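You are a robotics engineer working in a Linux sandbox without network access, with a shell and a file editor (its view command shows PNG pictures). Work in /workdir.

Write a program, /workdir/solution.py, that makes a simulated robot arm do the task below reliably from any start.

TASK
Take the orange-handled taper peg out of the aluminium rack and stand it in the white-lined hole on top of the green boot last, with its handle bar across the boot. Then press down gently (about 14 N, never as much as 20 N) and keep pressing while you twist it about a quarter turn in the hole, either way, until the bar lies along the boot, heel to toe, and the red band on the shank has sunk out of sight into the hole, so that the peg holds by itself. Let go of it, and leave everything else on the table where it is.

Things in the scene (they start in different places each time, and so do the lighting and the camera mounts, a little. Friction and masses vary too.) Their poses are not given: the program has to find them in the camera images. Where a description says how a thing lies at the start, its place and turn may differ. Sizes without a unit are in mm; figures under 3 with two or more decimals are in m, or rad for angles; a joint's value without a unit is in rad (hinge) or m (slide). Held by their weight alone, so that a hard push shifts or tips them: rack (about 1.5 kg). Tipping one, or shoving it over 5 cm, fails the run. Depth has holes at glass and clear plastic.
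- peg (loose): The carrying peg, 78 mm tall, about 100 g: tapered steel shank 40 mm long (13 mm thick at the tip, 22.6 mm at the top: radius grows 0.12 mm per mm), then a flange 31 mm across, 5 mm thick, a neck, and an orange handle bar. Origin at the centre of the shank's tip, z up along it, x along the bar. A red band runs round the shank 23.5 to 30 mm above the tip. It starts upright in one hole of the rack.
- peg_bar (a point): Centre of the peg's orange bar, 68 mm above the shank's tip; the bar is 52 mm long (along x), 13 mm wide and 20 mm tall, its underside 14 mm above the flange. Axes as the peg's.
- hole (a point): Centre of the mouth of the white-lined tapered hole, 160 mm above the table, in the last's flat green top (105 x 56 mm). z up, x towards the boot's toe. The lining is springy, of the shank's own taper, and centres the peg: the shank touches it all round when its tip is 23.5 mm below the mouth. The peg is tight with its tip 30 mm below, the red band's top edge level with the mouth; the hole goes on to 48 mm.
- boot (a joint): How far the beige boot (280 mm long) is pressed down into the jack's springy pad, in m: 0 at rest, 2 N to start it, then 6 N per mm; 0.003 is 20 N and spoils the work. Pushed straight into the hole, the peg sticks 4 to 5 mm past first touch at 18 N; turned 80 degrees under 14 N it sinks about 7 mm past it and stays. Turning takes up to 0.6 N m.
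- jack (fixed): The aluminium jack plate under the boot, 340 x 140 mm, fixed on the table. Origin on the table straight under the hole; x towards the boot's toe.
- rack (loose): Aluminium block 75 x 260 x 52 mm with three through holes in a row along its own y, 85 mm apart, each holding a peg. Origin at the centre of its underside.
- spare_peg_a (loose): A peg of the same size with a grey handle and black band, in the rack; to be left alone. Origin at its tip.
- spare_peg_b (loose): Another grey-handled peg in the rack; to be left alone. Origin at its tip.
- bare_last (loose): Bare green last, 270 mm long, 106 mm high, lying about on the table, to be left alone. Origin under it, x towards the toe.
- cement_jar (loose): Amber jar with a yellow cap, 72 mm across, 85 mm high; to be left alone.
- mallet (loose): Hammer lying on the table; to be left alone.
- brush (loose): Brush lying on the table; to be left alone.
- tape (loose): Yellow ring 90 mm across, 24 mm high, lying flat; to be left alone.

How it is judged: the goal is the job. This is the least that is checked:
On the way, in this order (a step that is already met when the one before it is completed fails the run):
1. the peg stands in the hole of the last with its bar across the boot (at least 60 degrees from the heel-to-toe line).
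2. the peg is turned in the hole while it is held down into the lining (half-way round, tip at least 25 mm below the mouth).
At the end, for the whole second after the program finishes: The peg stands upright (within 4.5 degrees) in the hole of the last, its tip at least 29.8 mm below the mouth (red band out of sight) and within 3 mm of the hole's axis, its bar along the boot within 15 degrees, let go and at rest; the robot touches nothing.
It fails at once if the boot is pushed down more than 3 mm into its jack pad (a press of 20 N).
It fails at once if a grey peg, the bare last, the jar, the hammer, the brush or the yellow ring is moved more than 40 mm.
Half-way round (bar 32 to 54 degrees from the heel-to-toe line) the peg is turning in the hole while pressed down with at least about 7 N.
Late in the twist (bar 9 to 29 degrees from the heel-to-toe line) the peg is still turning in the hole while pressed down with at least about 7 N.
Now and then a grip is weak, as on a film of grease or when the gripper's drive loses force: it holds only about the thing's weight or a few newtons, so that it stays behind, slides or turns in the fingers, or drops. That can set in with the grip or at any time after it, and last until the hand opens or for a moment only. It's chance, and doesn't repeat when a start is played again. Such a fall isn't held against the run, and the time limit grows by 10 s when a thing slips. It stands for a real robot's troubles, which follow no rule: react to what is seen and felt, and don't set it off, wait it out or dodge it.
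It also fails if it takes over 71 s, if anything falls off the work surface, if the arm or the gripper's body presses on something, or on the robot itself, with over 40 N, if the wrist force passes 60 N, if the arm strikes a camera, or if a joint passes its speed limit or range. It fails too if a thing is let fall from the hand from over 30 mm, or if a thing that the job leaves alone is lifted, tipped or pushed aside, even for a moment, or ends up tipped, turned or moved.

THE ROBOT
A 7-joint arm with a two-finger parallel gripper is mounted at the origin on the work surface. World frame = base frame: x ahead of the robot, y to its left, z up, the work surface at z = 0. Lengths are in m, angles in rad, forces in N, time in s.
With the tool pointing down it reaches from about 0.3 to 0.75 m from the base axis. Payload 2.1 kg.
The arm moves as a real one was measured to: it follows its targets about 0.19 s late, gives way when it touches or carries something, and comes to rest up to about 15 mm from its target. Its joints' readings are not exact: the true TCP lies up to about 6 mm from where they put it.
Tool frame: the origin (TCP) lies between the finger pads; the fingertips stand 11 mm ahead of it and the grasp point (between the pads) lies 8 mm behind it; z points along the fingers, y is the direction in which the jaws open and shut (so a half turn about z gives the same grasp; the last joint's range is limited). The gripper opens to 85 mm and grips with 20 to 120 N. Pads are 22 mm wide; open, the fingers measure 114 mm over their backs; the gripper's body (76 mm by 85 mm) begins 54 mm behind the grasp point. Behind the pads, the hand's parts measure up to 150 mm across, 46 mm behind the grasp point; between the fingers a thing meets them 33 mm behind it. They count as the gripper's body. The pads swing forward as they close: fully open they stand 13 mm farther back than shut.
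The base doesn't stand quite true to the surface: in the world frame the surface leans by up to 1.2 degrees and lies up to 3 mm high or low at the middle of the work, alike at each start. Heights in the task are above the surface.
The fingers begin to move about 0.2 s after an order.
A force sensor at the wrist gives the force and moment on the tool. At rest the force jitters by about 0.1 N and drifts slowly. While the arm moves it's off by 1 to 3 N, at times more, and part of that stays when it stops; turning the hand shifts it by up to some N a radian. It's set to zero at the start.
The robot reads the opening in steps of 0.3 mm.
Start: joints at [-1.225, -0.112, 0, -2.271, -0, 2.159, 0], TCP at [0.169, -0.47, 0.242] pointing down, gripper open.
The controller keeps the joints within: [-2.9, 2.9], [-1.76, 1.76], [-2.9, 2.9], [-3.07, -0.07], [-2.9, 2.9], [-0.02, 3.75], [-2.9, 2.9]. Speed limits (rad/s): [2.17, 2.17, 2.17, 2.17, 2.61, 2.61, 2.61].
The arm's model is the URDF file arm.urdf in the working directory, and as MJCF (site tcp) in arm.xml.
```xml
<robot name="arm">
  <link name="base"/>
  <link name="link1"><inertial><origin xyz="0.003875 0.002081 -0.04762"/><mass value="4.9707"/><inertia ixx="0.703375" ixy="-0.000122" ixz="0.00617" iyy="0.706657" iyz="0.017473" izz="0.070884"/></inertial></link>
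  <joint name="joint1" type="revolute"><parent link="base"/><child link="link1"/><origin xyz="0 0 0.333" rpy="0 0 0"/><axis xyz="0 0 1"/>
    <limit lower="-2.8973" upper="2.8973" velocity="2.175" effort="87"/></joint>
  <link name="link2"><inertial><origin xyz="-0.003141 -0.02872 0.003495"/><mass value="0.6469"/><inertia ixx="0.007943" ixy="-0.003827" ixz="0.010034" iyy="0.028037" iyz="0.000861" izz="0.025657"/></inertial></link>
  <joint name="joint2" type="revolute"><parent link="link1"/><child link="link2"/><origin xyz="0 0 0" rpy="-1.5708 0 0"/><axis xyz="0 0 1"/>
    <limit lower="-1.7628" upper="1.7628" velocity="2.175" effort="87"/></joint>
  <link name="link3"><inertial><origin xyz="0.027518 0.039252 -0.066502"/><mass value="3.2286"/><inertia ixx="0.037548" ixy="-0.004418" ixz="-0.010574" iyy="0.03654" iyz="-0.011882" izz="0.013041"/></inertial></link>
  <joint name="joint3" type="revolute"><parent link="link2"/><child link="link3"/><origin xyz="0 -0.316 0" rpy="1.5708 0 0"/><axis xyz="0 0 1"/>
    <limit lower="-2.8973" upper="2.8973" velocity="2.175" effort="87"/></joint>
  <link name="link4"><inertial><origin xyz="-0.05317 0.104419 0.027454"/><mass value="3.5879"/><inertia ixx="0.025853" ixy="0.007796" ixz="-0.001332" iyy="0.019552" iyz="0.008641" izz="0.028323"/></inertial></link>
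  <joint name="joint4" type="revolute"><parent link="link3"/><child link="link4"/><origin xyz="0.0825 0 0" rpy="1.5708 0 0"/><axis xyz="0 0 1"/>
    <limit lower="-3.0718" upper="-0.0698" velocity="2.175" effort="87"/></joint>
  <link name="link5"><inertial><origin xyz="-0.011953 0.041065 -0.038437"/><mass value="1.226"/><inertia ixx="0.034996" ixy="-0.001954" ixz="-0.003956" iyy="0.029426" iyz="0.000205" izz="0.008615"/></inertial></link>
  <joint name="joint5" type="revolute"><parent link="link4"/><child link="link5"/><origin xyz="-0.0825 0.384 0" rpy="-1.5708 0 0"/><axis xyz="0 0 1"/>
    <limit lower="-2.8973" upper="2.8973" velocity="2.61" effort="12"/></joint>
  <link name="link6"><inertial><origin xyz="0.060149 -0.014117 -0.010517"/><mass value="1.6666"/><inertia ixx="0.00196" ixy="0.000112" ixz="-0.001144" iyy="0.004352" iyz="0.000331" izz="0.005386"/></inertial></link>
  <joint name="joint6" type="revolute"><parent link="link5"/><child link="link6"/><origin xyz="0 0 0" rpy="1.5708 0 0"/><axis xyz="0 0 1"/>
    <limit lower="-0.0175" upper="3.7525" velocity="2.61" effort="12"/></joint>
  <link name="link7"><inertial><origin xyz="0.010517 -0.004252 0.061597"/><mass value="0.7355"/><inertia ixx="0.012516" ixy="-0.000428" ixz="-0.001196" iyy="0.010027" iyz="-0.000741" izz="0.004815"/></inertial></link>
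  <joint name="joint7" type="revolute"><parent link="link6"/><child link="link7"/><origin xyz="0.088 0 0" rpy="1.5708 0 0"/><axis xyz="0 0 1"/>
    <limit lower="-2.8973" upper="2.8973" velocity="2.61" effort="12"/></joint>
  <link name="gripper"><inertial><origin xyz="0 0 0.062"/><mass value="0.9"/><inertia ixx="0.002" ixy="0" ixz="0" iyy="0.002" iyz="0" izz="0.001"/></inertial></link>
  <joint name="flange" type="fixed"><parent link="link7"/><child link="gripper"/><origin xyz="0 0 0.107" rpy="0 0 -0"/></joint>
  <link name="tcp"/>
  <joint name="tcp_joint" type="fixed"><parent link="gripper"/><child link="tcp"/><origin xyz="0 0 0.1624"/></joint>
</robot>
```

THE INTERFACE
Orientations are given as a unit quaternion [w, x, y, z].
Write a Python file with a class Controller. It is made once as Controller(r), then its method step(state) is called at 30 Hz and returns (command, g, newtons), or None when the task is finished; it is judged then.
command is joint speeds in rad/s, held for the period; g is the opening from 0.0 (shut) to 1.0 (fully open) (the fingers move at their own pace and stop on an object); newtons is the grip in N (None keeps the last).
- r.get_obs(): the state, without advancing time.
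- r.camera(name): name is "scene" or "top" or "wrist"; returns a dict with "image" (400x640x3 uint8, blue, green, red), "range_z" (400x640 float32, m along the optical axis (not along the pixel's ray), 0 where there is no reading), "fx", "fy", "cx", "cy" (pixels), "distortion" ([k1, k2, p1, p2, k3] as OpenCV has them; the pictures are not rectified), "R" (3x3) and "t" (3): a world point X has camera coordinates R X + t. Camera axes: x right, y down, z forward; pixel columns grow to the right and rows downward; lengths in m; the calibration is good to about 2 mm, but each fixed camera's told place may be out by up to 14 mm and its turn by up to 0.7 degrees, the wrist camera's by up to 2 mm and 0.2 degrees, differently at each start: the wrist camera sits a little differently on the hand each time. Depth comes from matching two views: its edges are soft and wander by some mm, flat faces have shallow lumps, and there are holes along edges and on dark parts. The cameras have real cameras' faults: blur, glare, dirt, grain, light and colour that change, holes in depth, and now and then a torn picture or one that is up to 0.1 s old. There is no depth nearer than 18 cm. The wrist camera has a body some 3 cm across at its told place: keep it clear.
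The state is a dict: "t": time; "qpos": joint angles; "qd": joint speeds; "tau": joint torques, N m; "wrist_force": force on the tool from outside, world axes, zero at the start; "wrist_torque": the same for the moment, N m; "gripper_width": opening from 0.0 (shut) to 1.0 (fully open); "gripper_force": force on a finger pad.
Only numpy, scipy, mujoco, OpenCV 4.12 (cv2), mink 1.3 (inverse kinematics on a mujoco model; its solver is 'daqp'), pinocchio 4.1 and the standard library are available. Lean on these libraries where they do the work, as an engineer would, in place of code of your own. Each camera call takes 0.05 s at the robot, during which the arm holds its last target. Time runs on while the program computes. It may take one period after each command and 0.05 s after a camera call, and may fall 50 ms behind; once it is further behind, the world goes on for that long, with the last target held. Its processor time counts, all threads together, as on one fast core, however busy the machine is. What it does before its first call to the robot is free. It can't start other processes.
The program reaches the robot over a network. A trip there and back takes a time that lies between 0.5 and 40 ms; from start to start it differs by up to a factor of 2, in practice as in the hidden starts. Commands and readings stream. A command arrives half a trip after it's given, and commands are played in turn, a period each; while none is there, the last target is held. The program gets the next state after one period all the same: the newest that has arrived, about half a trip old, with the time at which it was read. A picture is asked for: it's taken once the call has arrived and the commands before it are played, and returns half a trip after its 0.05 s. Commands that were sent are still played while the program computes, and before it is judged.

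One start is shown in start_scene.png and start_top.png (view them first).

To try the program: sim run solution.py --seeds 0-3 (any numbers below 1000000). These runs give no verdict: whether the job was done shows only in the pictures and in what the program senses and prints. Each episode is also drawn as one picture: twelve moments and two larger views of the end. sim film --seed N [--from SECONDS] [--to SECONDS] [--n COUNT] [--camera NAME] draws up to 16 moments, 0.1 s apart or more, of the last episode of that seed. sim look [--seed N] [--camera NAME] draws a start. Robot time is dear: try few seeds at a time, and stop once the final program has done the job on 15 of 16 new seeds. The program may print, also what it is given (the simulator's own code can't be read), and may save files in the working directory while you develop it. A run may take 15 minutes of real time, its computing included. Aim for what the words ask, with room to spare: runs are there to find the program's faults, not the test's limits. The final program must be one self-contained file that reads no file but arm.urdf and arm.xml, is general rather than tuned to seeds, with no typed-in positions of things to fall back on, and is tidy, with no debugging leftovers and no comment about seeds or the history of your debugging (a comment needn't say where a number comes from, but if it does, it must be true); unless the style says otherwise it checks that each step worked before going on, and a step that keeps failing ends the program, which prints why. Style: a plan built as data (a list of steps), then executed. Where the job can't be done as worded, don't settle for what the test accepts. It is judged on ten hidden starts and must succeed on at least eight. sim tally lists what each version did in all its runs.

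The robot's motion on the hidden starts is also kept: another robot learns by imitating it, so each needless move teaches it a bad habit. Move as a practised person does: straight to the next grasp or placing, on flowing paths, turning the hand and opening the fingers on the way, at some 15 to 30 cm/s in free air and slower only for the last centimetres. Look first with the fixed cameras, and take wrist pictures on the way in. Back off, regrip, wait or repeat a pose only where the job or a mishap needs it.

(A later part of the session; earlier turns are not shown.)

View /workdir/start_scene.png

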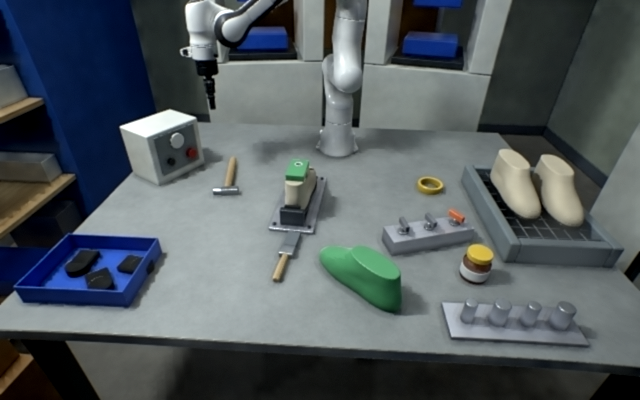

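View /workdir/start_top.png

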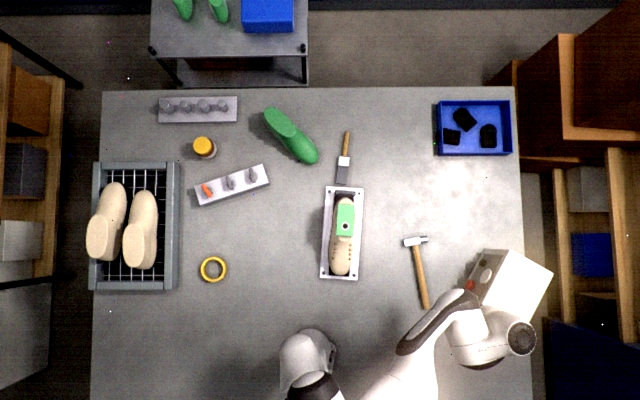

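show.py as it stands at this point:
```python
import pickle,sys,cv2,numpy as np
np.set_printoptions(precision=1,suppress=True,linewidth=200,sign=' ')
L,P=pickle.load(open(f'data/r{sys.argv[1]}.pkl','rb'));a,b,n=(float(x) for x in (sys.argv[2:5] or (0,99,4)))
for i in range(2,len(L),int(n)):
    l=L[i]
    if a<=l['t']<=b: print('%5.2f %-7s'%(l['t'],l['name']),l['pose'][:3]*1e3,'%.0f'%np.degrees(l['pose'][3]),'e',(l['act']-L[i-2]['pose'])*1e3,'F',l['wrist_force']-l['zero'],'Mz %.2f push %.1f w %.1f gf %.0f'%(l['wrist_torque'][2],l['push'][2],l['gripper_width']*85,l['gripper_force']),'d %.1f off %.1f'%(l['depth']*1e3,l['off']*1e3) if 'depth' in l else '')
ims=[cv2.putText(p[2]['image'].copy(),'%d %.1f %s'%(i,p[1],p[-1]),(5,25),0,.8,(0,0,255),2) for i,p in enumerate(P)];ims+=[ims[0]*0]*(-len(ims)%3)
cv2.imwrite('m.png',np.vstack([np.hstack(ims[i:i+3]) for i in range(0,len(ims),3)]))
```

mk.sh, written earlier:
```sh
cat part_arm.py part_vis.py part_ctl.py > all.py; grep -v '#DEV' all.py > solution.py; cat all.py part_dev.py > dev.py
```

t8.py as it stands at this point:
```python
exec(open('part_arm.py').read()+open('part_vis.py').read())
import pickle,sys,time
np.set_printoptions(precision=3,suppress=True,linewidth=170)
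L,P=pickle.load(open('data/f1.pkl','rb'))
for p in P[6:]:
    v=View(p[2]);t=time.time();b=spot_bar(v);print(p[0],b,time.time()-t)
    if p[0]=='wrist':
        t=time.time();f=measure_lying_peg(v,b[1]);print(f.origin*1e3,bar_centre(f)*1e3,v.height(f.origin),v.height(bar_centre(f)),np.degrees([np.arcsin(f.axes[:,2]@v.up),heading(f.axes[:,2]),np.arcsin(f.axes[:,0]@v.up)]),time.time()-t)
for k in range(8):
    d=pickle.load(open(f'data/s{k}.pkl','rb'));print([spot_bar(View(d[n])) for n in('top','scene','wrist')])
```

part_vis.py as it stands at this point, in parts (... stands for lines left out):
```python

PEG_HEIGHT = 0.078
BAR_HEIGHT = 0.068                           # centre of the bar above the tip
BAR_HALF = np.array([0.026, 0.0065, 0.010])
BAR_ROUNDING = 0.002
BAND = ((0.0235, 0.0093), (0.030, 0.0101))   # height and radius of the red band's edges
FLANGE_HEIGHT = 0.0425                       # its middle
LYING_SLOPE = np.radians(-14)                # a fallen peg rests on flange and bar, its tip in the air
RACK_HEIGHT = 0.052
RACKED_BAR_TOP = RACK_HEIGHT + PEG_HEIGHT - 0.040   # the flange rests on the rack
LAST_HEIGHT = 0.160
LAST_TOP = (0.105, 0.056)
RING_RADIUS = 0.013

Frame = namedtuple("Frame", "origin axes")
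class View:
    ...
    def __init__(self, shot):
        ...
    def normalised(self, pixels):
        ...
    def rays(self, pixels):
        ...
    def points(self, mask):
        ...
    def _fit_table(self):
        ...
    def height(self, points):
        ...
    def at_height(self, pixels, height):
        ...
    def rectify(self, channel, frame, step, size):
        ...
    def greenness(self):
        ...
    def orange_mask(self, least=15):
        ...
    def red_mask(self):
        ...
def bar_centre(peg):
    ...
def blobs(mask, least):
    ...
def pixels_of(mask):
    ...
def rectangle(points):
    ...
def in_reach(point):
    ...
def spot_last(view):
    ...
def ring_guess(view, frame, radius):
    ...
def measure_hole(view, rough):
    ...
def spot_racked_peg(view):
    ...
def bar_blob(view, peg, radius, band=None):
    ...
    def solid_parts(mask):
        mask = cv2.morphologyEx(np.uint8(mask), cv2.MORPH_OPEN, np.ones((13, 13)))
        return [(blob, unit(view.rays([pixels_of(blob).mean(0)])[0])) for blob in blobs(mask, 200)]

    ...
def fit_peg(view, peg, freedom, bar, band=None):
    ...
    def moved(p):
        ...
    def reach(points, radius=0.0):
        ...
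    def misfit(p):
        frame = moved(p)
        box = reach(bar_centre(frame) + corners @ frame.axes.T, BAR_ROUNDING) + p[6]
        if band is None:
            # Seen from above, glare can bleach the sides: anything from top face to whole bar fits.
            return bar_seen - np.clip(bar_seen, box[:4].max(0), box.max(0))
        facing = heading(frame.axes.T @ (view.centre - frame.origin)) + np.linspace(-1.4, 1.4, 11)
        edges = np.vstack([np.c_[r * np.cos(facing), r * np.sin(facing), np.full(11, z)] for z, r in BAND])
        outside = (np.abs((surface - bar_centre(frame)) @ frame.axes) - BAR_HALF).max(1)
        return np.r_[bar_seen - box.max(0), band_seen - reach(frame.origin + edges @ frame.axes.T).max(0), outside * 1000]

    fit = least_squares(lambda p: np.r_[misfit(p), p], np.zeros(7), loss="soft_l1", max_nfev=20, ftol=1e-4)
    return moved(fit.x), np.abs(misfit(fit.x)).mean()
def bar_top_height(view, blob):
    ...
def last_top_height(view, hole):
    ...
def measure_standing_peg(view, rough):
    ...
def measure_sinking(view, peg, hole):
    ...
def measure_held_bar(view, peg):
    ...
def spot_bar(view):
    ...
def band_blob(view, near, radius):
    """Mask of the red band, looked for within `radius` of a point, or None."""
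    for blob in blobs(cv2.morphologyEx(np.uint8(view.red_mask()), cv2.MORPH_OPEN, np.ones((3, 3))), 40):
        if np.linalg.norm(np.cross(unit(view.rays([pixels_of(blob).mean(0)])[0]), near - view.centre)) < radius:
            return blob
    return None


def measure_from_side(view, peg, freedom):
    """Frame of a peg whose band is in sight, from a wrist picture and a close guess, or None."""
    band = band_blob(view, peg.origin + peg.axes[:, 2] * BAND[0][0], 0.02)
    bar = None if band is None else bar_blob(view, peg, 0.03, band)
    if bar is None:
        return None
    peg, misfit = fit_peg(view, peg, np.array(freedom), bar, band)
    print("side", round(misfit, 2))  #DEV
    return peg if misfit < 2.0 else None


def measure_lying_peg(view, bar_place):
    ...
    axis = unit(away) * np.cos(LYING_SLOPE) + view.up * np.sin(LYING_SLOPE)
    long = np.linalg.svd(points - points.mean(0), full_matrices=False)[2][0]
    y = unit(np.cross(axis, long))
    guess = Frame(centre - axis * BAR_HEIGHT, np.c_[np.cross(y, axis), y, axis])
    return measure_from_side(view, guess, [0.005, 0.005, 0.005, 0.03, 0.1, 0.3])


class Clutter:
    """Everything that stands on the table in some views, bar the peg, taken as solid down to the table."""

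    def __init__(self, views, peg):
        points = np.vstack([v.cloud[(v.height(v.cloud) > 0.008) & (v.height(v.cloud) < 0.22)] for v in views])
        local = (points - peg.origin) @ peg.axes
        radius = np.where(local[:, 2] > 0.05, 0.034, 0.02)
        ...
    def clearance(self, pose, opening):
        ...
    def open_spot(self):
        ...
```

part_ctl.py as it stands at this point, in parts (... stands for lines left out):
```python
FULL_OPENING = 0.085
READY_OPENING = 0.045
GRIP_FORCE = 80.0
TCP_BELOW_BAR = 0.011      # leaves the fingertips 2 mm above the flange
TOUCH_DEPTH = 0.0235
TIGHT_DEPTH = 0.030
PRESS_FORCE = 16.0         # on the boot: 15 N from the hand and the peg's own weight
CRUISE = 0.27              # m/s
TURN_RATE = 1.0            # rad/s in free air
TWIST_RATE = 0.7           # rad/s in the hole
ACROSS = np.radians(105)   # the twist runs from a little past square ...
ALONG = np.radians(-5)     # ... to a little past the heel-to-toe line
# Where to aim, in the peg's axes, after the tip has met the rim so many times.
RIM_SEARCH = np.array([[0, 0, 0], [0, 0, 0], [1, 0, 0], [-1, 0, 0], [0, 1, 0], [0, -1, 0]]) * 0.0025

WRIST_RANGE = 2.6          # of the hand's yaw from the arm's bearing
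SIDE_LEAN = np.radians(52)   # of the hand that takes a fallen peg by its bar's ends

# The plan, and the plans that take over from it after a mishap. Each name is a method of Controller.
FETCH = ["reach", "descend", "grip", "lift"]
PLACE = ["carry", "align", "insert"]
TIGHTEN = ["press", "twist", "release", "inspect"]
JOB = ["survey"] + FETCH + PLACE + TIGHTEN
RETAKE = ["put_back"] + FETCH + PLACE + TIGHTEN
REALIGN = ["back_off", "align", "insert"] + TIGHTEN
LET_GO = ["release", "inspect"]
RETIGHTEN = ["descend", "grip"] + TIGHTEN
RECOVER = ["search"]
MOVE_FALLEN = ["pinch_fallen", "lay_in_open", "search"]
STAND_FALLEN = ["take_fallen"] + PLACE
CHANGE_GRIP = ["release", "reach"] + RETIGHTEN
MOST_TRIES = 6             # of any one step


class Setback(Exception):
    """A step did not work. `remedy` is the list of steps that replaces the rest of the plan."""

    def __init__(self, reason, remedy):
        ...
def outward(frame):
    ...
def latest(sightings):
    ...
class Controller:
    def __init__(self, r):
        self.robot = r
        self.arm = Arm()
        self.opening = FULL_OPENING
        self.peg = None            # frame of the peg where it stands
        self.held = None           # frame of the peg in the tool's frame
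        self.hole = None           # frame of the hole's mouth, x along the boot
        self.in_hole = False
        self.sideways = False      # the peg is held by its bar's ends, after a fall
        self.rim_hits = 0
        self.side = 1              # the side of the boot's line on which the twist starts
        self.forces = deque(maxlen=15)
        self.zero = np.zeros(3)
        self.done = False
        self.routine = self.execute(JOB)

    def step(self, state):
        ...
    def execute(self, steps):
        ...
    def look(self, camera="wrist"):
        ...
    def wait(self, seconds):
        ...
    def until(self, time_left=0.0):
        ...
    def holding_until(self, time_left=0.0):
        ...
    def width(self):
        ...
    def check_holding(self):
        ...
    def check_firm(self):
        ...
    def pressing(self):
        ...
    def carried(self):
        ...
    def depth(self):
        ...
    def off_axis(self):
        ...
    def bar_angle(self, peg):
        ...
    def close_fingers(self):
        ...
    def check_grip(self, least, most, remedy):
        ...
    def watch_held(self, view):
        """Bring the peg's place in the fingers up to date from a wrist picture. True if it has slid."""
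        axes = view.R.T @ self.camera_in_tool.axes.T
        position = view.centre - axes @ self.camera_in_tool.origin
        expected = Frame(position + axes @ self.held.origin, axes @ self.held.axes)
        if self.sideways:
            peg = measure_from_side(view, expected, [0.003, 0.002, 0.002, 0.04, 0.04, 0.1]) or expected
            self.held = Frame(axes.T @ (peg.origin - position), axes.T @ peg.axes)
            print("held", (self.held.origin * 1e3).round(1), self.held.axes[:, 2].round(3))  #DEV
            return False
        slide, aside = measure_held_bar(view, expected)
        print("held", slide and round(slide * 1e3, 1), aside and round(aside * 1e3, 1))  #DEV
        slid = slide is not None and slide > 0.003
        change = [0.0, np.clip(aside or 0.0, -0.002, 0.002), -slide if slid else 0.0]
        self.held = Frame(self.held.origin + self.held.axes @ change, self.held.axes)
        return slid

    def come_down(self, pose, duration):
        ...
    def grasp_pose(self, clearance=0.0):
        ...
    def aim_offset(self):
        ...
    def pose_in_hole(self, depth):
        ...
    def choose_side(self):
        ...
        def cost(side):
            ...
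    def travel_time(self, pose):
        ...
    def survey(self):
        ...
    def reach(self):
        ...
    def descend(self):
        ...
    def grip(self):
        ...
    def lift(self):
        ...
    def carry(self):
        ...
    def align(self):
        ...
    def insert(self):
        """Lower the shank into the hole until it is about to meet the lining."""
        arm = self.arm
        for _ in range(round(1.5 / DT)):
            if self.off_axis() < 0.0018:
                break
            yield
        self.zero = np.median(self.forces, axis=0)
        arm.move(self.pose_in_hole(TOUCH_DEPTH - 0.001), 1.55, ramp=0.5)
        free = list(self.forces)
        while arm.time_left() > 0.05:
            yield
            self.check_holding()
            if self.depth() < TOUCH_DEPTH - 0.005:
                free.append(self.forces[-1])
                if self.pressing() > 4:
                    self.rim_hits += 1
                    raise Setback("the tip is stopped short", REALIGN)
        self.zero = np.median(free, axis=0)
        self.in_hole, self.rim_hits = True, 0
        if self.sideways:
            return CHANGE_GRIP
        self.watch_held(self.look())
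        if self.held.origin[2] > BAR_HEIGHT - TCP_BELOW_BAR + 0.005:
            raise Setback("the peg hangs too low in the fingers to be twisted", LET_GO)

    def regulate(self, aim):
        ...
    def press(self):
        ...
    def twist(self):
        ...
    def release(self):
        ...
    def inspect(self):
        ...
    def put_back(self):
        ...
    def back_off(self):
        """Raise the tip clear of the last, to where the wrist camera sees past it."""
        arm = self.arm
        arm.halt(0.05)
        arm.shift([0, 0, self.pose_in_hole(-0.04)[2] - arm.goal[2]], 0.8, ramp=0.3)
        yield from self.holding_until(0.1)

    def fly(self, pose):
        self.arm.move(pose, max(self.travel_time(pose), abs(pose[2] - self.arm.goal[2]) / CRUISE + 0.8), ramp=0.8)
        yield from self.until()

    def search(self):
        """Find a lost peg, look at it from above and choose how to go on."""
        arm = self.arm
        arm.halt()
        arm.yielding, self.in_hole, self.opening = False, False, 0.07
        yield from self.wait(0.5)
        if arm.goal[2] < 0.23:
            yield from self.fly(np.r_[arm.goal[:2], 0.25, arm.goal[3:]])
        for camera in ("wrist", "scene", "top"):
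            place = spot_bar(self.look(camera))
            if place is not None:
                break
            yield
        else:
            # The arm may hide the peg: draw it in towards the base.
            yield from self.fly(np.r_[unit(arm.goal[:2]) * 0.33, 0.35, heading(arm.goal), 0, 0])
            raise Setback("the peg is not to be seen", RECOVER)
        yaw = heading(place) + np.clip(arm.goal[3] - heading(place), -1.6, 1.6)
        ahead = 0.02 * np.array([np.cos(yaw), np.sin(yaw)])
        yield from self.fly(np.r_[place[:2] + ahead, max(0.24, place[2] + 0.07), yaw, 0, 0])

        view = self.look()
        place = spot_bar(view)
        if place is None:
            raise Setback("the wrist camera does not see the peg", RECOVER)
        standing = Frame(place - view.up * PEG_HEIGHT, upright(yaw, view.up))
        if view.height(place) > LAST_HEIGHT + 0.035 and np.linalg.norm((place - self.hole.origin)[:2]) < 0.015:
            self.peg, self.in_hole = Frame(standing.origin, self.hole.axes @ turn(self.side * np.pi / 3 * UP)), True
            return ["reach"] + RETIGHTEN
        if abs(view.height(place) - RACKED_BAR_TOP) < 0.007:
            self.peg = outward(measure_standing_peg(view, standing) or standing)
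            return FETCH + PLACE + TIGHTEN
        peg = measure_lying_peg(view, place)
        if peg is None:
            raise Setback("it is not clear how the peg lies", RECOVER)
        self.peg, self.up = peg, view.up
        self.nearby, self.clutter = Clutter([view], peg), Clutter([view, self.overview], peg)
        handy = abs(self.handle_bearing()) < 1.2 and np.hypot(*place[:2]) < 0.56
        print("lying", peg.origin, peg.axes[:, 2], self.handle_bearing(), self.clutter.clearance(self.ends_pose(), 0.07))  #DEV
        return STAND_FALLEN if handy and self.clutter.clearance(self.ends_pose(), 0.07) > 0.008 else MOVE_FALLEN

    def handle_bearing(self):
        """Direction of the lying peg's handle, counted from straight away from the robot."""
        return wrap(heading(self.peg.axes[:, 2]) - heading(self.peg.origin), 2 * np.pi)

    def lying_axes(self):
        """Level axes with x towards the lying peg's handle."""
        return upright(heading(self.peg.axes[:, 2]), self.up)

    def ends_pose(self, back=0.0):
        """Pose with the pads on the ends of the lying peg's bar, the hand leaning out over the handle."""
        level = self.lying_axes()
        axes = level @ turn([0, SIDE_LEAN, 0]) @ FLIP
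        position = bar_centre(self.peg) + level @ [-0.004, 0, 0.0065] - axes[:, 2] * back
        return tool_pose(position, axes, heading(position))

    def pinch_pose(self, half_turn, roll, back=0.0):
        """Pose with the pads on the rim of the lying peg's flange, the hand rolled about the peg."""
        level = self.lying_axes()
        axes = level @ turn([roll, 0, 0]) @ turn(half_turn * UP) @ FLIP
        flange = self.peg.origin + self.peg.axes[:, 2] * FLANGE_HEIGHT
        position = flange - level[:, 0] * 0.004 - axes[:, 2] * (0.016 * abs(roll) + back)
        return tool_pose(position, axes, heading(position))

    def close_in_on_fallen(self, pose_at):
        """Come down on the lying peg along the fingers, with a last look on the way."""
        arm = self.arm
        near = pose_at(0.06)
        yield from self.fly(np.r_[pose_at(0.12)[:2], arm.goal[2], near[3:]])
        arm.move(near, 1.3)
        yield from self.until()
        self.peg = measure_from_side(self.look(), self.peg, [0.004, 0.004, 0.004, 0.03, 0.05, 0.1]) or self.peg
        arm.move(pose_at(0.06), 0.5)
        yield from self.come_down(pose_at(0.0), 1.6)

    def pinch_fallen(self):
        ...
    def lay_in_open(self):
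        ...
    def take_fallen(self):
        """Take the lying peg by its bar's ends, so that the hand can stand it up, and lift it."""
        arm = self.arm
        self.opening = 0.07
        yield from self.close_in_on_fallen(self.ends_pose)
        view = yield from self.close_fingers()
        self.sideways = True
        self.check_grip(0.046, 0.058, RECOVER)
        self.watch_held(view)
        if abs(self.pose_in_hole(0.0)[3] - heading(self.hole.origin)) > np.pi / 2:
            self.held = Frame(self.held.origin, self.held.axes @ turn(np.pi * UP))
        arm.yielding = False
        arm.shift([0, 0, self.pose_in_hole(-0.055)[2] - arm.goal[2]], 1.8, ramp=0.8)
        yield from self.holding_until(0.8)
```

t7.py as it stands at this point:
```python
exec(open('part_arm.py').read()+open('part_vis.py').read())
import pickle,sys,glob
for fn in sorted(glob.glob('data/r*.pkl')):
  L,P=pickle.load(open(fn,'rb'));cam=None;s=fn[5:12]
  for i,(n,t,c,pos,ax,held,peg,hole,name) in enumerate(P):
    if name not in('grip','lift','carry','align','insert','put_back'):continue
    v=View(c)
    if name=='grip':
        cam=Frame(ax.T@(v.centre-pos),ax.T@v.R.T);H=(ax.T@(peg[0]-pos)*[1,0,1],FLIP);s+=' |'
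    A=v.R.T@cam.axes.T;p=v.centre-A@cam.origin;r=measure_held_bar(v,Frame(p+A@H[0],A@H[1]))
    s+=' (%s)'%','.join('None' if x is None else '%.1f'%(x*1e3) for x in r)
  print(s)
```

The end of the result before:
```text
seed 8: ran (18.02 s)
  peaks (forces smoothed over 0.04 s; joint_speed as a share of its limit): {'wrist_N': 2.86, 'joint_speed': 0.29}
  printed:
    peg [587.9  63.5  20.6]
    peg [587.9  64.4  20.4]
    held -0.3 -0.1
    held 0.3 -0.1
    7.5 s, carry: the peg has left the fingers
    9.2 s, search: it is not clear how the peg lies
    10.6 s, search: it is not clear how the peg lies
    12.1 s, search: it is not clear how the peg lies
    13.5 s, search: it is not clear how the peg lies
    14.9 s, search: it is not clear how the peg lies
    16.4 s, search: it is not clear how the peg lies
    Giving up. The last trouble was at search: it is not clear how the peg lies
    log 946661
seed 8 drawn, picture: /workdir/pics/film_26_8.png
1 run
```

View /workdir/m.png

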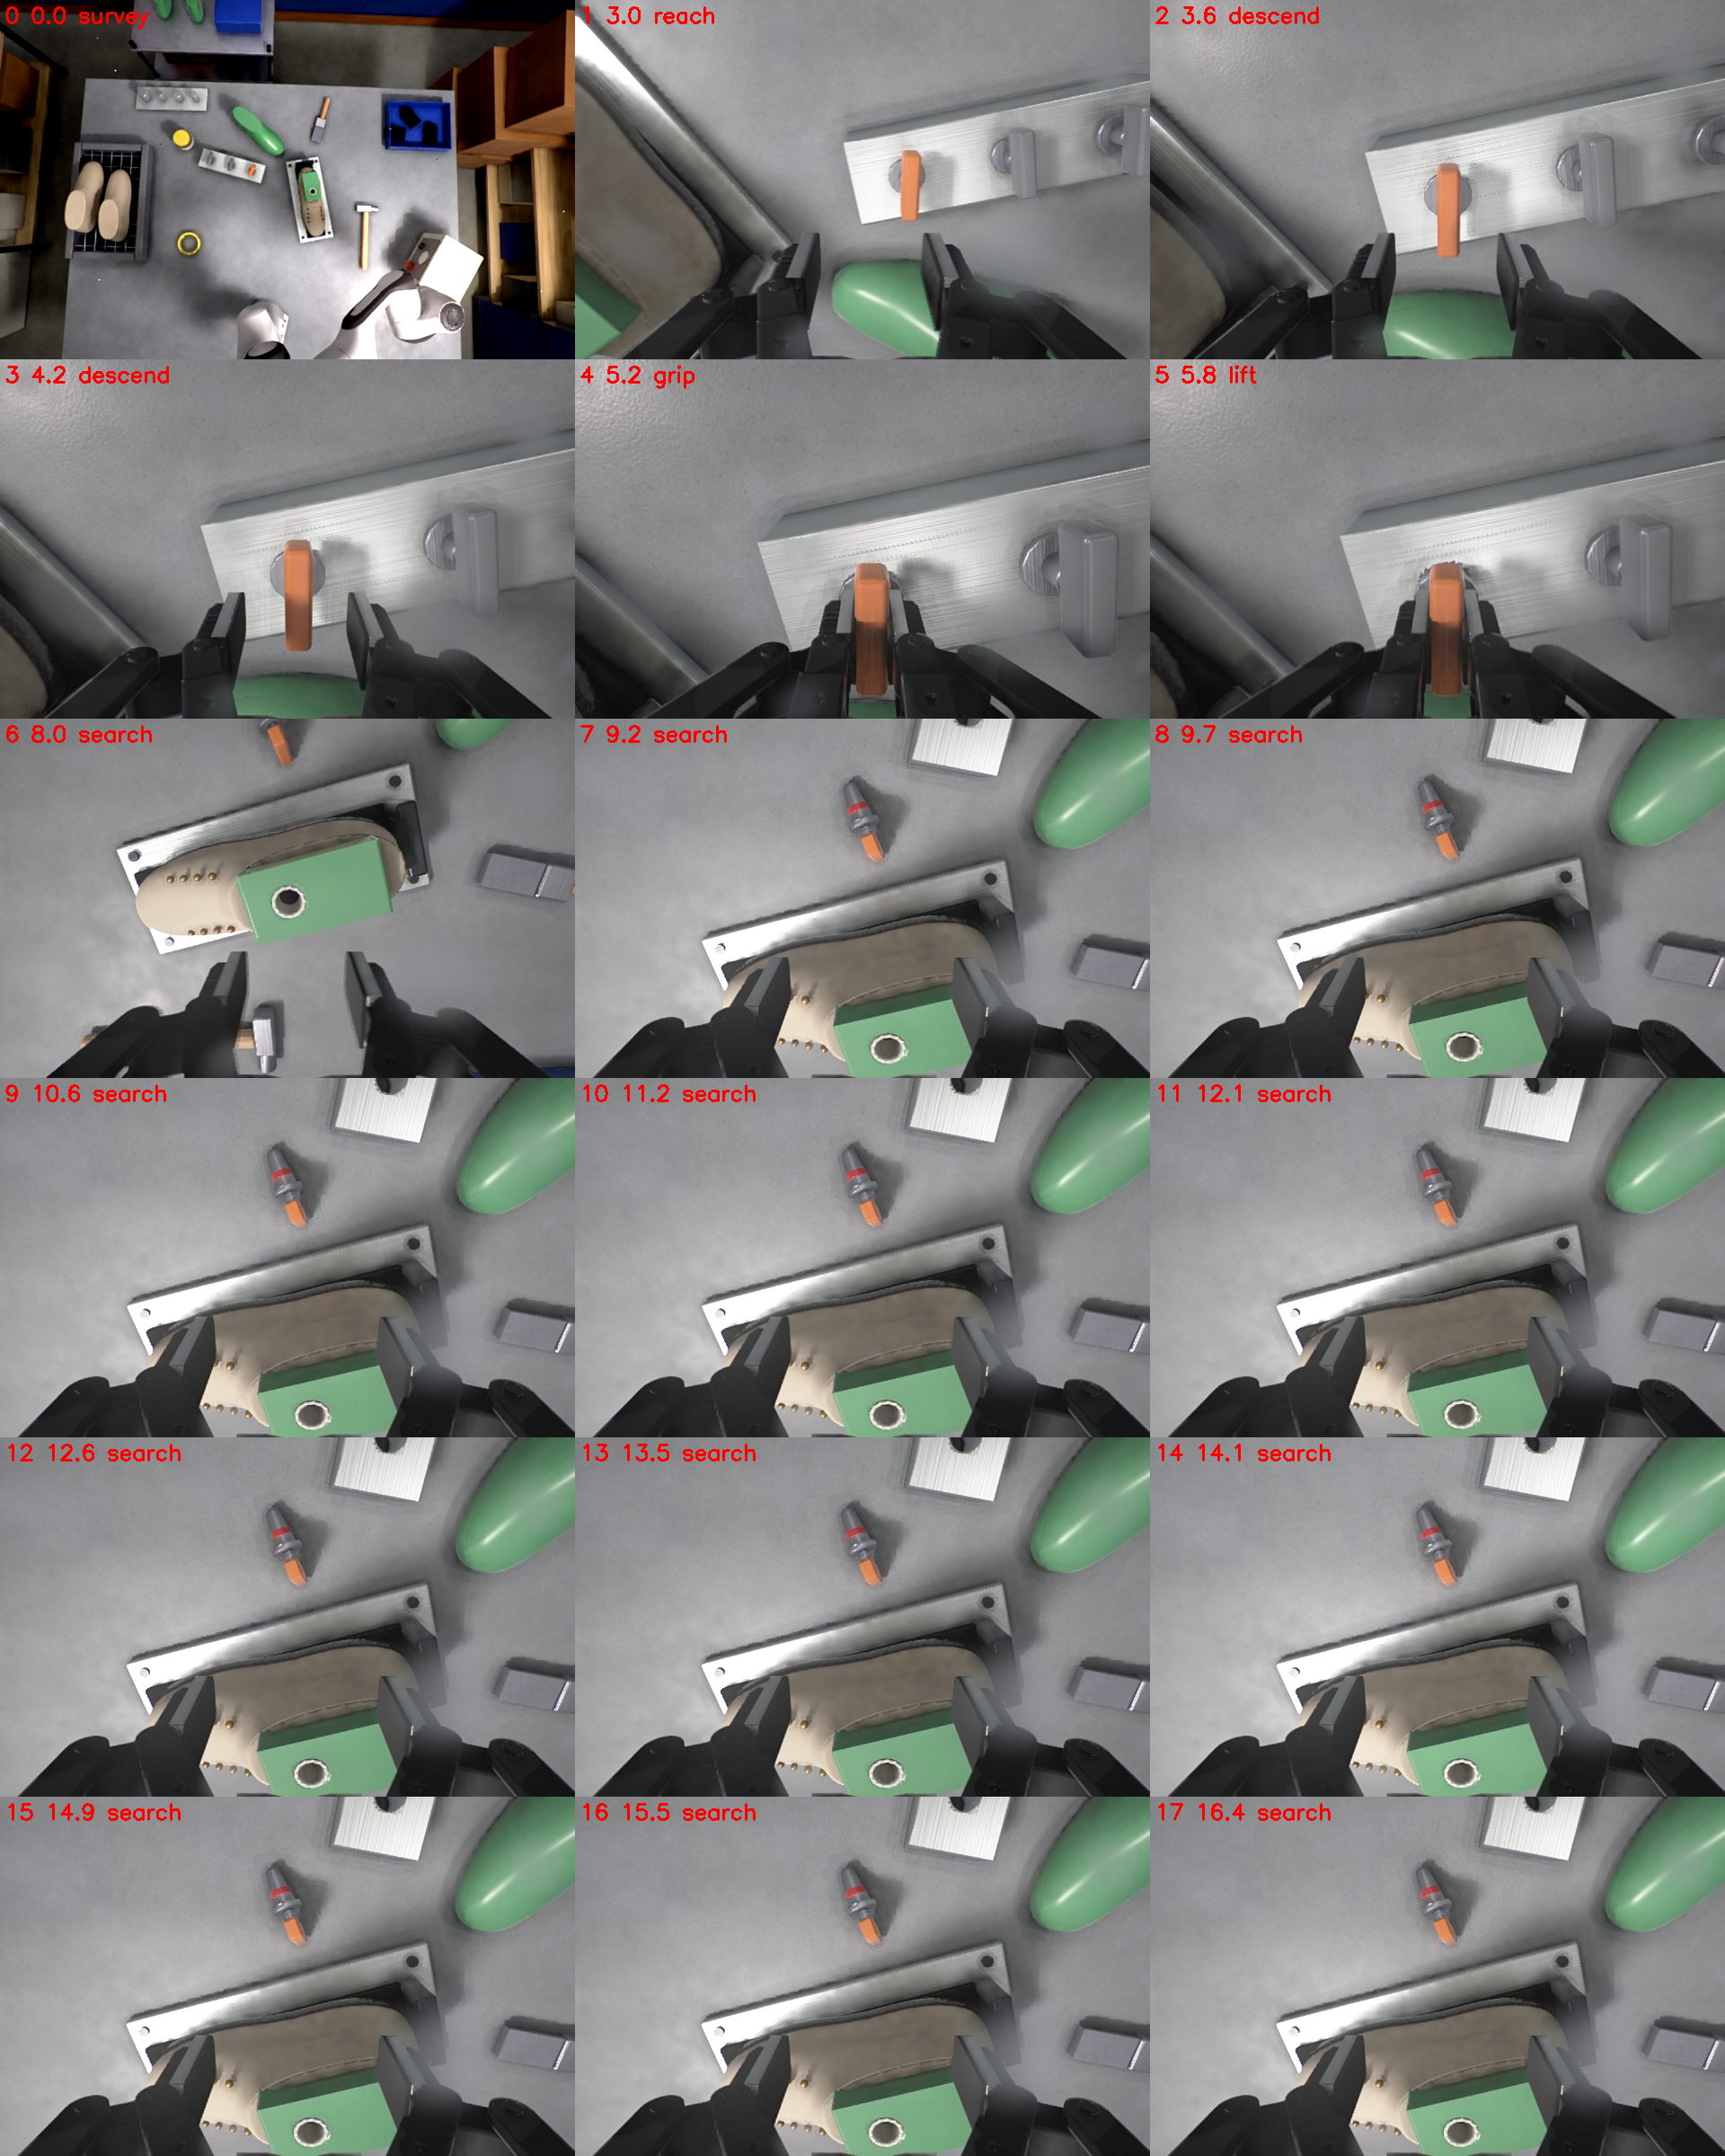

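```bash
cd /workdir; cp data/r946661.pkl data/f2.pkl; python - <<'E'
def rep(a,b):
    global s
    assert a in s,a
    s=s.replace(a,b)
def between(a,b,new):
    global s
    i=s.index(a);j=s.index(b,i) if b else len(s);s=s[:i]+new+s[j:]
s=open('part_vis.py').read()
between("LYING_SLOPE =","RACK_HEIGHT =",'''# A fallen peg rests on its flange with the bar flat, or on its tip with the bar on end. For each:
# the axis's slope, the bar's roll, and how far the bar's centre and the band lie below the bar's top.
RESTING = ((np.radians(-14), 0.0, 0.0065, -0.010), (np.radians(18), np.pi / 2, 0.023, 0.028))
''')
rep('''        mask = cv2.morphologyEx(np.uint8(mask), cv2.MORPH_OPEN, np.ones((13, 13)))
        return [(blob, unit(view.rays([pixels_of(blob).mean(0)])[0])) for blob in blobs(mask, 200)]
''','''        size = min(13, int(0.003 * view.K[0, 0] / np.linalg.norm(offset)) * 2 + 1)
        mask = cv2.morphologyEx(np.uint8(mask), cv2.MORPH_OPEN, np.ones((size, size)))
        return [(blob, unit(view.rays([pixels_of(blob).mean(0)])[0])) for blob in blobs(mask, 150)]
''')
between("def measure_from_side","class Clutter",'''def measure_from_side(view, guesses, freedom):
    """Frame of a peg whose band is in sight, fitted from the best of some close guesses, or None."""
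    band = band_blob(view, guesses[0].origin + guesses[0].axes[:, 2] * BAND[0][0], 0.02)
    bar = None if band is None else bar_blob(view, guesses[0], 0.035, band)
    if bar is None:
        return None
    peg, misfit = min((fit_peg(view, guess, np.array(freedom), bar, band) for guess in guesses), key=lambda f: f[1])
    print("side", round(misfit, 2))  #DEV
    return peg if misfit < 2.0 else None


def measure_lying_peg(view, bar_place):
    """Frame of the peg lying with the top of its bar at this place, from a wrist picture, or None."""
    band = band_blob(view, bar_place, 0.07)
    if band is None:
        return None
    guesses = []
    for slope, roll, centre_below, band_below in RESTING:
        band_place = view.at_height(pixels_of(band), view.height(bar_place) - band_below).mean(0)
        axes = upright(heading(bar_place - band_place), view.up) @ turn([0, np.pi / 2 - slope, 0])
        axes = axes @ turn((np.pi / 2 - roll) * UP)
        guesses.append(Frame(bar_place - view.up * centre_below - axes[:, 2] * BAR_HEIGHT, axes))
    return measure_from_side(view, guesses, [0.005, 0.005, 0.005, 0.05, 0.05, 0.2])


''')
open('part_vis.py','w').write(s)
s=open('part_ctl.py').read()
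rep("measure_from_side(view, expected,","measure_from_side(view, [expected],")
rep("measure_from_side(self.look(), self.peg, [0.004, 0.004, 0.004, 0.03, 0.05, 0.1])","measure_from_side(self.look(), [self.peg], [0.004, 0.004, 0.004, 0.04, 0.04, 0.1])")
rep("SIDE_LEAN = np.radians(52)   # of the hand that takes a fallen peg by its bar's ends\n",'''
# How a fallen peg is taken by its bar: the hand's lean, the TCP's place from the bar's centre
# (towards the handle, sideways, up) and the width that the pads close to.
SideGrip = namedtuple("SideGrip", "lean offset width")
FLAT_BAR_GRIP = SideGrip(np.radians(52), (-0.004, 0, 0.0065), 2 * BAR_HALF[0])
UPENDED_BAR_GRIP = SideGrip(np.radians(38), (0, 0, 0), 2 * BAR_HALF[1])
''')
between("    def ends_pose","    def pinch_pose",'''    def side_grip(self):
        return UPENDED_BAR_GRIP if abs(self.peg.axes[2, 0]) > 0.7 else FLAT_BAR_GRIP

    def side_pose(self, back=0.0):
        """Pose with the pads on the lying peg's bar, the hand leaning out over the handle."""
        level, grip = self.lying_axes(), self.side_grip()
        axes = level @ turn([0, grip.lean, 0]) @ FLIP
        position = bar_centre(self.peg) + level @ grip.offset - axes[:, 2] * back
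        return tool_pose(position, axes, heading(position))

''')
between('''        print("lying"''',"    def handle_bearing",'''        room = self.clutter.clearance(self.side_pose(), self.side_grip().width + 0.018)
        print("lying", peg.origin, peg.axes[:, 2], peg.axes[:, 0], self.handle_bearing(), room)  #DEV
        return STAND_FALLEN if handy and room > 0.008 else MOVE_FALLEN

''')
rep('''by its bar's ends, so that the hand can stand it up, and lift it."""
        arm = self.arm
        self.opening = 0.07
        yield from self.close_in_on_fallen(self.ends_pose)''','''by its bar, so that the hand can stand it up, and lift it."""
        arm = self.arm
        width = self.side_grip().width
        self.opening = width + 0.018
        yield from self.close_in_on_fallen(self.side_pose)''')
rep("self.check_grip(0.046, 0.058, RECOVER)","self.check_grip(width - 0.005, width + 0.005, RECOVER)")
rep("held by its bar's ends, after a fall","held aslant, after a fall")
open('part_ctl.py','w').write(s)
s=open('t8.py').read().replace("b[1]","b").replace("data/f1.pkl","data/'+sys.argv[1]+'.pkl").replace("P[6:]","P[7:11]");s=s[:s.index("for k in")]
open('t8.py','w').write(s)
E
python t8.py f1; python t8.py f2; sh mk.sh; (cat dev.py exp.py; echo DROP=32) > dev2.py; sim run dev2.py --seeds 8 | tee o.txt;  python show.py 946661 5.5 5.5 3
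```

```text
top None 0.033699989318847656
scene [ 0.491 -0.067  0.003] 0.015506744384765625
wrist [ 0.48  -0.071  0.02 ] 0.012789011001586914
side 0.72
[414.788 -85.607  31.558] [479.071 -71.81   14.197] 0.025751460020495533 0.008563729016337177 [-14.641  12.113  -0.661] 0.026353120803833008
wrist [ 0.481 -0.065  0.022] 0.009563446044921875
side 0.7
[417.229 -81.734  30.985] [481.843 -67.529  15.26 ] 0.024183806952230123 0.00842120170372796 [-13.403  12.399   0.026] 0.02832317352294922
wrist [ 0.501 -0.046  0.058] 0.009653091430664062
side 0.86
[480.643   9.832  12.579] [501.437 -51.195  34.197] 0.0059177214396199974 0.027131382106721384 [ 18.178 -71.184 -71.821] 0.0331881046295166
wrist [ 0.5   -0.046  0.058] 0.007619619369506836
side 0.87
[480.83   10.012  13.181] [501.362 -51.329  34.149] 0.006518785903463613 0.027121206052444644 [ 17.636 -71.493 -72.363] 0.027147531509399414
wrist [ 0.501 -0.046  0.058] 0.006107330322265625
side 0.85
[481.055  10.153  13.383] [501.489 -51.304  34.107] 0.006637560384634071 0.026967895372561536 [ 17.396 -71.609 -72.589] 0.02890777587890625
wrist [ 0.501 -0.045  0.058] 0.006610870361328125
side 0.8
[480.99   10.061  13.117] [501.438 -51.204  34.387] 0.00632208403136881 0.027220579457481603 [ 17.898 -71.543 -72.094] 0.02857232093811035
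seed 8: stopped at 63.88 s: the program stopped with an error, or used up its computing time (63.88 s)
  peaks (forces smoothed over 0.04 s; joint_speed as a share of its limit): {'wrist_N': 17.25, 'joint_speed': 0.62}
  printed:
    Traceback (most recent call last):
      File "/workdir/dev2.py", line 1233, in step
        if o is None: s.save();return None
                      ~~~~~~^^
      File "/workdir/dev2.py", line 1228, in save
        _p.dump((s.log,[tuple(pl(y) for y in x) for x in s.pics]),open(f'data/r{key}.pkl','wb'))
        ~~~~~~~^^^^^^^^^^^^^^^^^^^^^^^^^^^^^^^^^^^^^^^^^^^^^^^^^^^^^^^^^^^^^^^^^^^^^^^^^^^^^^^^^
    OSError: [Errno 27] File too large
    peg [587.9  63.5  20.6]
    peg [587.9  64.4  20.4]
    held -0.3 -0.1
    held 0.3 -0.1
    7.5 s, carry: the peg has left the fingers
    side 0.84
    lying [0.48212881 0.01000769 0.01263182] [ 0.28601734 -0.90456289  0.3161646 ] [ 0.09183877 -0.30255193 -0.94869804] -1.28530398826229 -0.09236592497033866
    pinch 0.02 0.0
    side 1.46
    side 0.77
    lying [0.32873767 0.12609193 0.01702013] [ 0.84526707 -0.46049496  0.27104975] [ 0.23558441 -0.13413388 -0.9625529 ] -0.8650937457863908 0.02
    side 1.5
    side 0.82
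    held [-33.1   0.7  97.2] [ 0.751 -0.025 -0.659]
    hole [ 506.2 -171.7  169.3]
    side 5.11
    held [-33.1   0.7  97.2] [ 0.751 -0.025 -0.659]
    hole [ 506.1 -171.1  169.2]
    side 5.0
    held [-33.1   0.7  97.2] [ 0.751 -0.025 -0.659]
    hole [ 506.3 -171.   169.1]
    side 7.46
    held [-33.1   0.7  97.2] [ 0.751 -0.025 -0.659]
    37.0 s, reach: the wrist camera does not see the peg
    side 0.76
    lying [ 0.34740503 -0.07758653  0.03095243] [ 0.94631196  0.22595702 -0.23116465] [-0.23012369  0.97311841  0.00914558] 0.4541136624424551 0.019411118010173575
    side 1.19
    side 1.11
    held [-48.1   0.6  40.6] [ 0.855 -0.009 -0.519]
    hole [ 503.9 -168.5  166. ]
    side 1.59
    held [-47.9  -0.3  40.8] [ 0.864  0.001 -0.503]
    hole [ 502.4 -168.3  166.1]
    side 1.78
    held [-48.1  -0.2  40. ] [ 0.866  0.002 -0.5  ]
    hole [ 502.9 -168.4  166.6]
    side 1.52
    held [-48.2   0.2  39.7] [ 0.864 -0.001 -0.504]
    peg [ 502.3 -172.6  141.5]
    peg [ 502.4 -172.6  140.7]
    held 1.0 0.0
    Done at 63.8 s: tip 30.9 mm below the mouth, bar 5 degrees off the boot's line.
    log 946661
seed 8 drawn, picture: /workdir/pics/film_27_8.png
1 run
Traceback (most recent call last):
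  File "/workdir/show.py", line 3, in <module>
    L,P=pickle.load(open(f'data/r{sys.argv[1]}.pkl','rb'));a,b,n=(float(x) for x in (sys.argv[2:5] or (0,99,4)))
        ~~~~~~~~~~~^^^^^^^^^^^^^^^^^^^^^^^^^^^^^^^^^^^^^^^
_pickle.UnpicklingError: pickle data was truncated
```

```bash
cd /workdir; sim film --seed 8 --from 20 --to 36 --n 16 --camera wrist
```

```text
picture: /workdir/pics/part_0_8.png
```

View /workdir/pics/part_0_8.png

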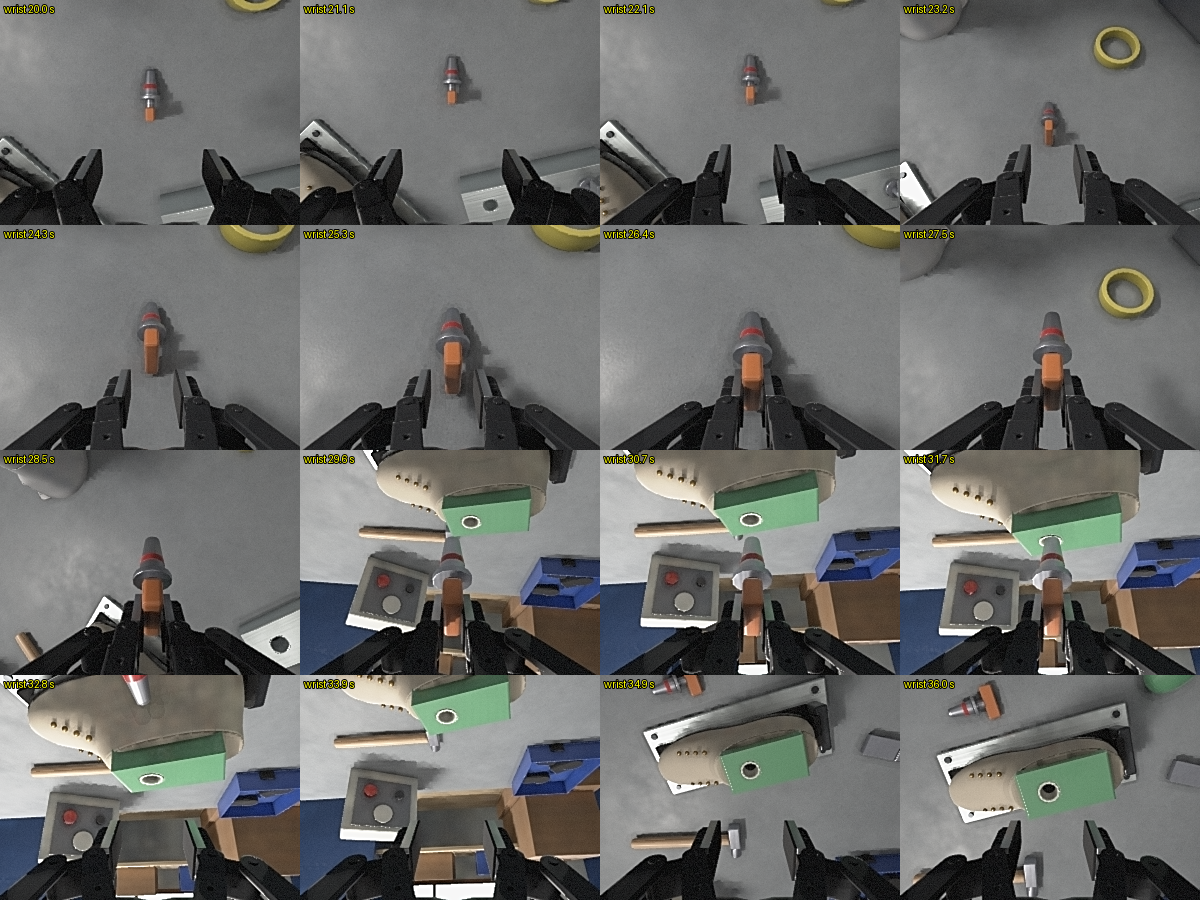

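```bash
cd /workdir; python - <<'E'
def rep(a,b):
    global s
    assert a in s,a
    s=s.replace(a,b)
s=open('part_vis.py').read()
rep('''        return np.r_[bar_seen - box.max(0), band_seen - reach(frame.origin + edges @ frame.axes.T).max(0), outside * 1000]

    fit = least_squares(lambda p: np.r_[misfit(p), p], np.zeros(7), loss="soft_l1", max_nfev=20, ftol=1e-4)
    return moved(fit.x), np.abs(misfit(fit.x)).mean()''','''        # The fingers and their shadow may hide the part of the bar that is low in the picture.
        bar_misfit = np.maximum(bar_seen - box.max(0), np.where(directions[1] > 0.1 * focal, -1.0, -np.inf))
        return np.r_[bar_misfit, band_seen - reach(frame.origin + edges @ frame.axes.T).max(0), outside * 1000]

    def softened(p):
        residuals = misfit(p)
        return np.r_[residuals / (1 + residuals ** 2) ** 0.25, p]

    fit = least_squares(softened, np.zeros(7), max_nfev=20, ftol=1e-4)
    return moved(fit.x), np.abs(misfit(fit.x)).mean() if np.abs(fit.x).max() < 4 else np.inf''')
open('part_vis.py','w').write(s)
s=open('part_ctl.py').read()
rep('''        self.in_hole, self.rim_hits = True, 0
        if self.sideways:
            return CHANGE_GRIP
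        self.watch_held(self.look())
        if self.held.origin[2] > BAR_HEIGHT - TCP_BELOW_BAR + 0.005:
            raise Setback("the peg hangs too low in the fingers to be twisted", LET_GO)
''','''        self.in_hole, self.rim_hits = True, 0
        if self.sideways:
            return CHANGE_GRIP
        self.watch_held(self.look())
        if self.held.origin[2] > BAR_HEIGHT - TCP_BELOW_BAR + 0.006:
            raise Setback("the peg hangs too low in the fingers to be twisted", CHANGE_GRIP)
''')
rep('CHANGE_GRIP = ["release"','CHANGE_GRIP = ["seat", "release"')
rep('''    def fly(self''','''    def seat(self):
        """Lower the peg until the lining is felt to carry it."""
        self.arm.shift(-self.hole.axes[:, 2] * 0.015, 1.3, ramp=0.3)
        while self.pressing() < 2.5:
            if self.arm.time_left() <= 0:
                self.in_hole = False
                raise Setback("the lining is not felt", REALIGN)
            yield
            self.check_holding()

    def fly(self''')
open('part_ctl.py','w').write(s)
s=open('part_dev.py').read().replace("for x in s.pics]","for x in (s.pics if len(s.pics)<28 else s.pics[:1]+s.pics[-27:])]")
open('part_dev.py','w').write(s)
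E
python t8.py f1|grep -v wrist; python t8.py f2|grep -v wrist; cat > t9.py <<'E'
exec(open('part_arm.py').read()+open('part_vis.py').read())
import pickle,sys,glob
np.set_printoptions(precision=1,suppress=True,linewidth=170)
for fn in sorted(glob.glob('data/r*.pkl')):
  try:L,P=pickle.load(open(fn,'rb'))
  except Exception: continue
  s=fn[5:12]
  for i,(n,t,c,pos,ax,held,peg,hole,name) in enumerate(P):
    if name in('reach','descend','inspect'):
        p=measure_standing_peg(View(c),Frame(*peg));s+=' '+str(p and p.origin*1e3)
  print(s)
E
python t9.py; sh mk.sh; (cat dev.py exp.py; echo DROP=32) > dev2.py; sim run dev2.py --seeds 8 | tee o.txt
```

```text
top None 0.03894305229187012
scene [ 0.491 -0.067  0.003] 0.018041372299194336
side 0.71
[414.74  -85.746  31.42 ] [479.041 -71.822  14.231] 0.025612050276421158 0.008597797847317509 [-14.49   12.218  -0.489] 0.038684844970703125
side 0.7
[417.152 -81.732  30.775] [481.82  -67.521  15.279] 0.023973719919272315 0.008440560491783194 [-13.205  12.394   0.155] 0.03566622734069824
side 0.85
[480.74    9.595  12.542] [501.439 -51.433  34.248] 0.005878741585161054 0.02718090923733198 [ 18.256 -71.265 -71.744] 0.041411399841308594
side 0.86
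[480.893   9.901  13.171] [501.419 -51.44   34.146] 0.006508444315890403 0.02711682966880147 [ 17.642 -71.499 -72.358] 0.029700517654418945
side 0.81
[481.498   9.727  13.303] [501.214 -51.874  34.292] 0.006554205207702943 0.02715003387674862 [ 17.631 -72.252 -72.272] 0.03438973426818848
side 0.79
[481.242  10.062  13.21 ] [501.461 -51.301  34.416] 0.006413938843017598 0.027248307862534724 [ 17.842 -71.763 -72.148] 0.03367304801940918
r264671 [447.5 234.1  22.4] [447.  236.   22.3] [446.5 236.9  22.3] [ 471.  -239.4  135.2] [ 471.  -239.3  135.2]
r276423 [609.5 235.9  21.7] [608.8 237.7  21.9] [608.7 238.2  21.9] [ 422.9 -167.4  135.3]
r279825 [413.8 155.3  19.9] [413.4 157.3  20.1] [412.9 158.2  20.1] [ 608.4 -262.6  134.5]
r324846 [427.9 325.7  23.6] [426.8 327.1  23.5] [426.5 328.   23.5] [ 416.3 -310.5  134.8]
r435200 [495.3 203.8  21. ] [494.8 205.8  21.5] [494.9 206.6  21.5] [ 494.3 -231.1  135.2]
r455891 [488.1 119.4  20.9] [487.8 121.4  21. ] [487.7 121.9  21. ] [486.9 121.7  21. ] [487.2 121.2  21. ] [487.5 121.6  21. ] [487.  121.3  21. ] [487.6 120.8  20.9] [487.6 121.3  21. ] [ 469.8 -285.6  135.1] [ 469.7 -285.6  135.1]
r529892 [665.6  47.6  17.9] [665.6  49.   18. ] [665.7  49.8  17.9] [ 495.1 -254.7  132.5]
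r616765 [497.9 202.4  21.3] [497.6 204.6  21.2] [497.4 205.2  21.3] [ 489.8 -147.4  135. ] [ 489.8 -147.4  135. ]
r645495 [633.  318.9  23.3] [632.2 316.   24.1] [630.2 315.9  23.7] [ 594.7 -125.6  136.5] [ 594.6 -125.6  136.5]
r910468 [578.1 190.5  21.6] [577.5 192.   22.1] [577.4 193.2  22.1] [ 426.4 -174.8  135.9]
r933765 [471.6 369.5  25. ] [471.  371.2  25.2] [470.8 371.7  25.1] [ 453.7 -246.9  135.9] [ 453.4 -247.   135.9]
seed 8: ran (89.51 s, 0.07 s of it while the program computed)
  peaks (forces smoothed over 0.04 s; joint_speed as a share of its limit): {'wrist_N': 6.0, 'joint_speed': 0.71}
  printed:
    peg [587.9  63.6  20.5]
    peg [587.8  64.5  20.4]
    held -0.3 -0.1
    held 14.2 None
    5.8 s, lift: the peg slips in the fingers
    peg [588.2  64.2  20.5]
    peg [588.2  64.9  20.6]
    held 0.3 -0.3
    held 0.3 0.1
    11.8 s, carry: the peg has left the fingers
    side 0.71
    lying [4.82854183e-01 5.12293912e-05 2.65470373e-02] [-0.3006418  -0.93864071 -0.16902106] [ 0.9531609  -0.30186376 -0.01904138] -1.8808728251772362 -0.12061502272379736
    pinch 0.0182 0.18
    side 0.73
    side 0.59
    lying [0.33853077 0.12727303 0.03242491] [ 0.8536143  -0.47291034 -0.2183997 ] [ 0.48014419  0.87690941 -0.02216847] -0.8655257006192008 0.004455978422873708
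    pinch 0.02 0.0
    side 0.87
    36.9 s, lay_in_open: the peg has left the fingers
    side 0.61
    lying [0.33813023 0.16408177 0.03038428] [-0.35906124 -0.91154791 -0.20038822] [ 0.93099839 -0.3649324  -0.00814455] -2.397823337824352 0.02
    pinch 0.02 0.0
    side 0.82
    side 0.62
    lying [0.33206763 0.1244992  0.03179591] [ 0.85365757 -0.47592906 -0.21156627] [ 0.48618015  0.87384918 -0.00405951] -0.8672981006276888 0.004314735742105086
    pinch 0.02 0.0
    side 0.83
    side 0.68
    lying [0.33133183 0.123751   0.03076303] [ 0.85886598 -0.46890199 -0.20610714] [ 0.47337779  0.88034143 -0.03020645] -0.857183309622783 0.007655964874523941
    pinch 0.02 0.0
    side 0.93
    side 0.75
    lying [0.33111855 0.12359527 0.02886618] [ 0.86764566 -0.4647931  -0.17651737] [0.47385032 0.88054206 0.01056156] -0.8490434087500827 0.0042434024395054115
    pinch 0.02 0.0
    side 0.82
    Giving up. The last trouble was at lay_in_open: the peg has left the fingers
    log 946661
seed 8 drawn, picture: /workdir/pics/film_28_8.png
1 run
```

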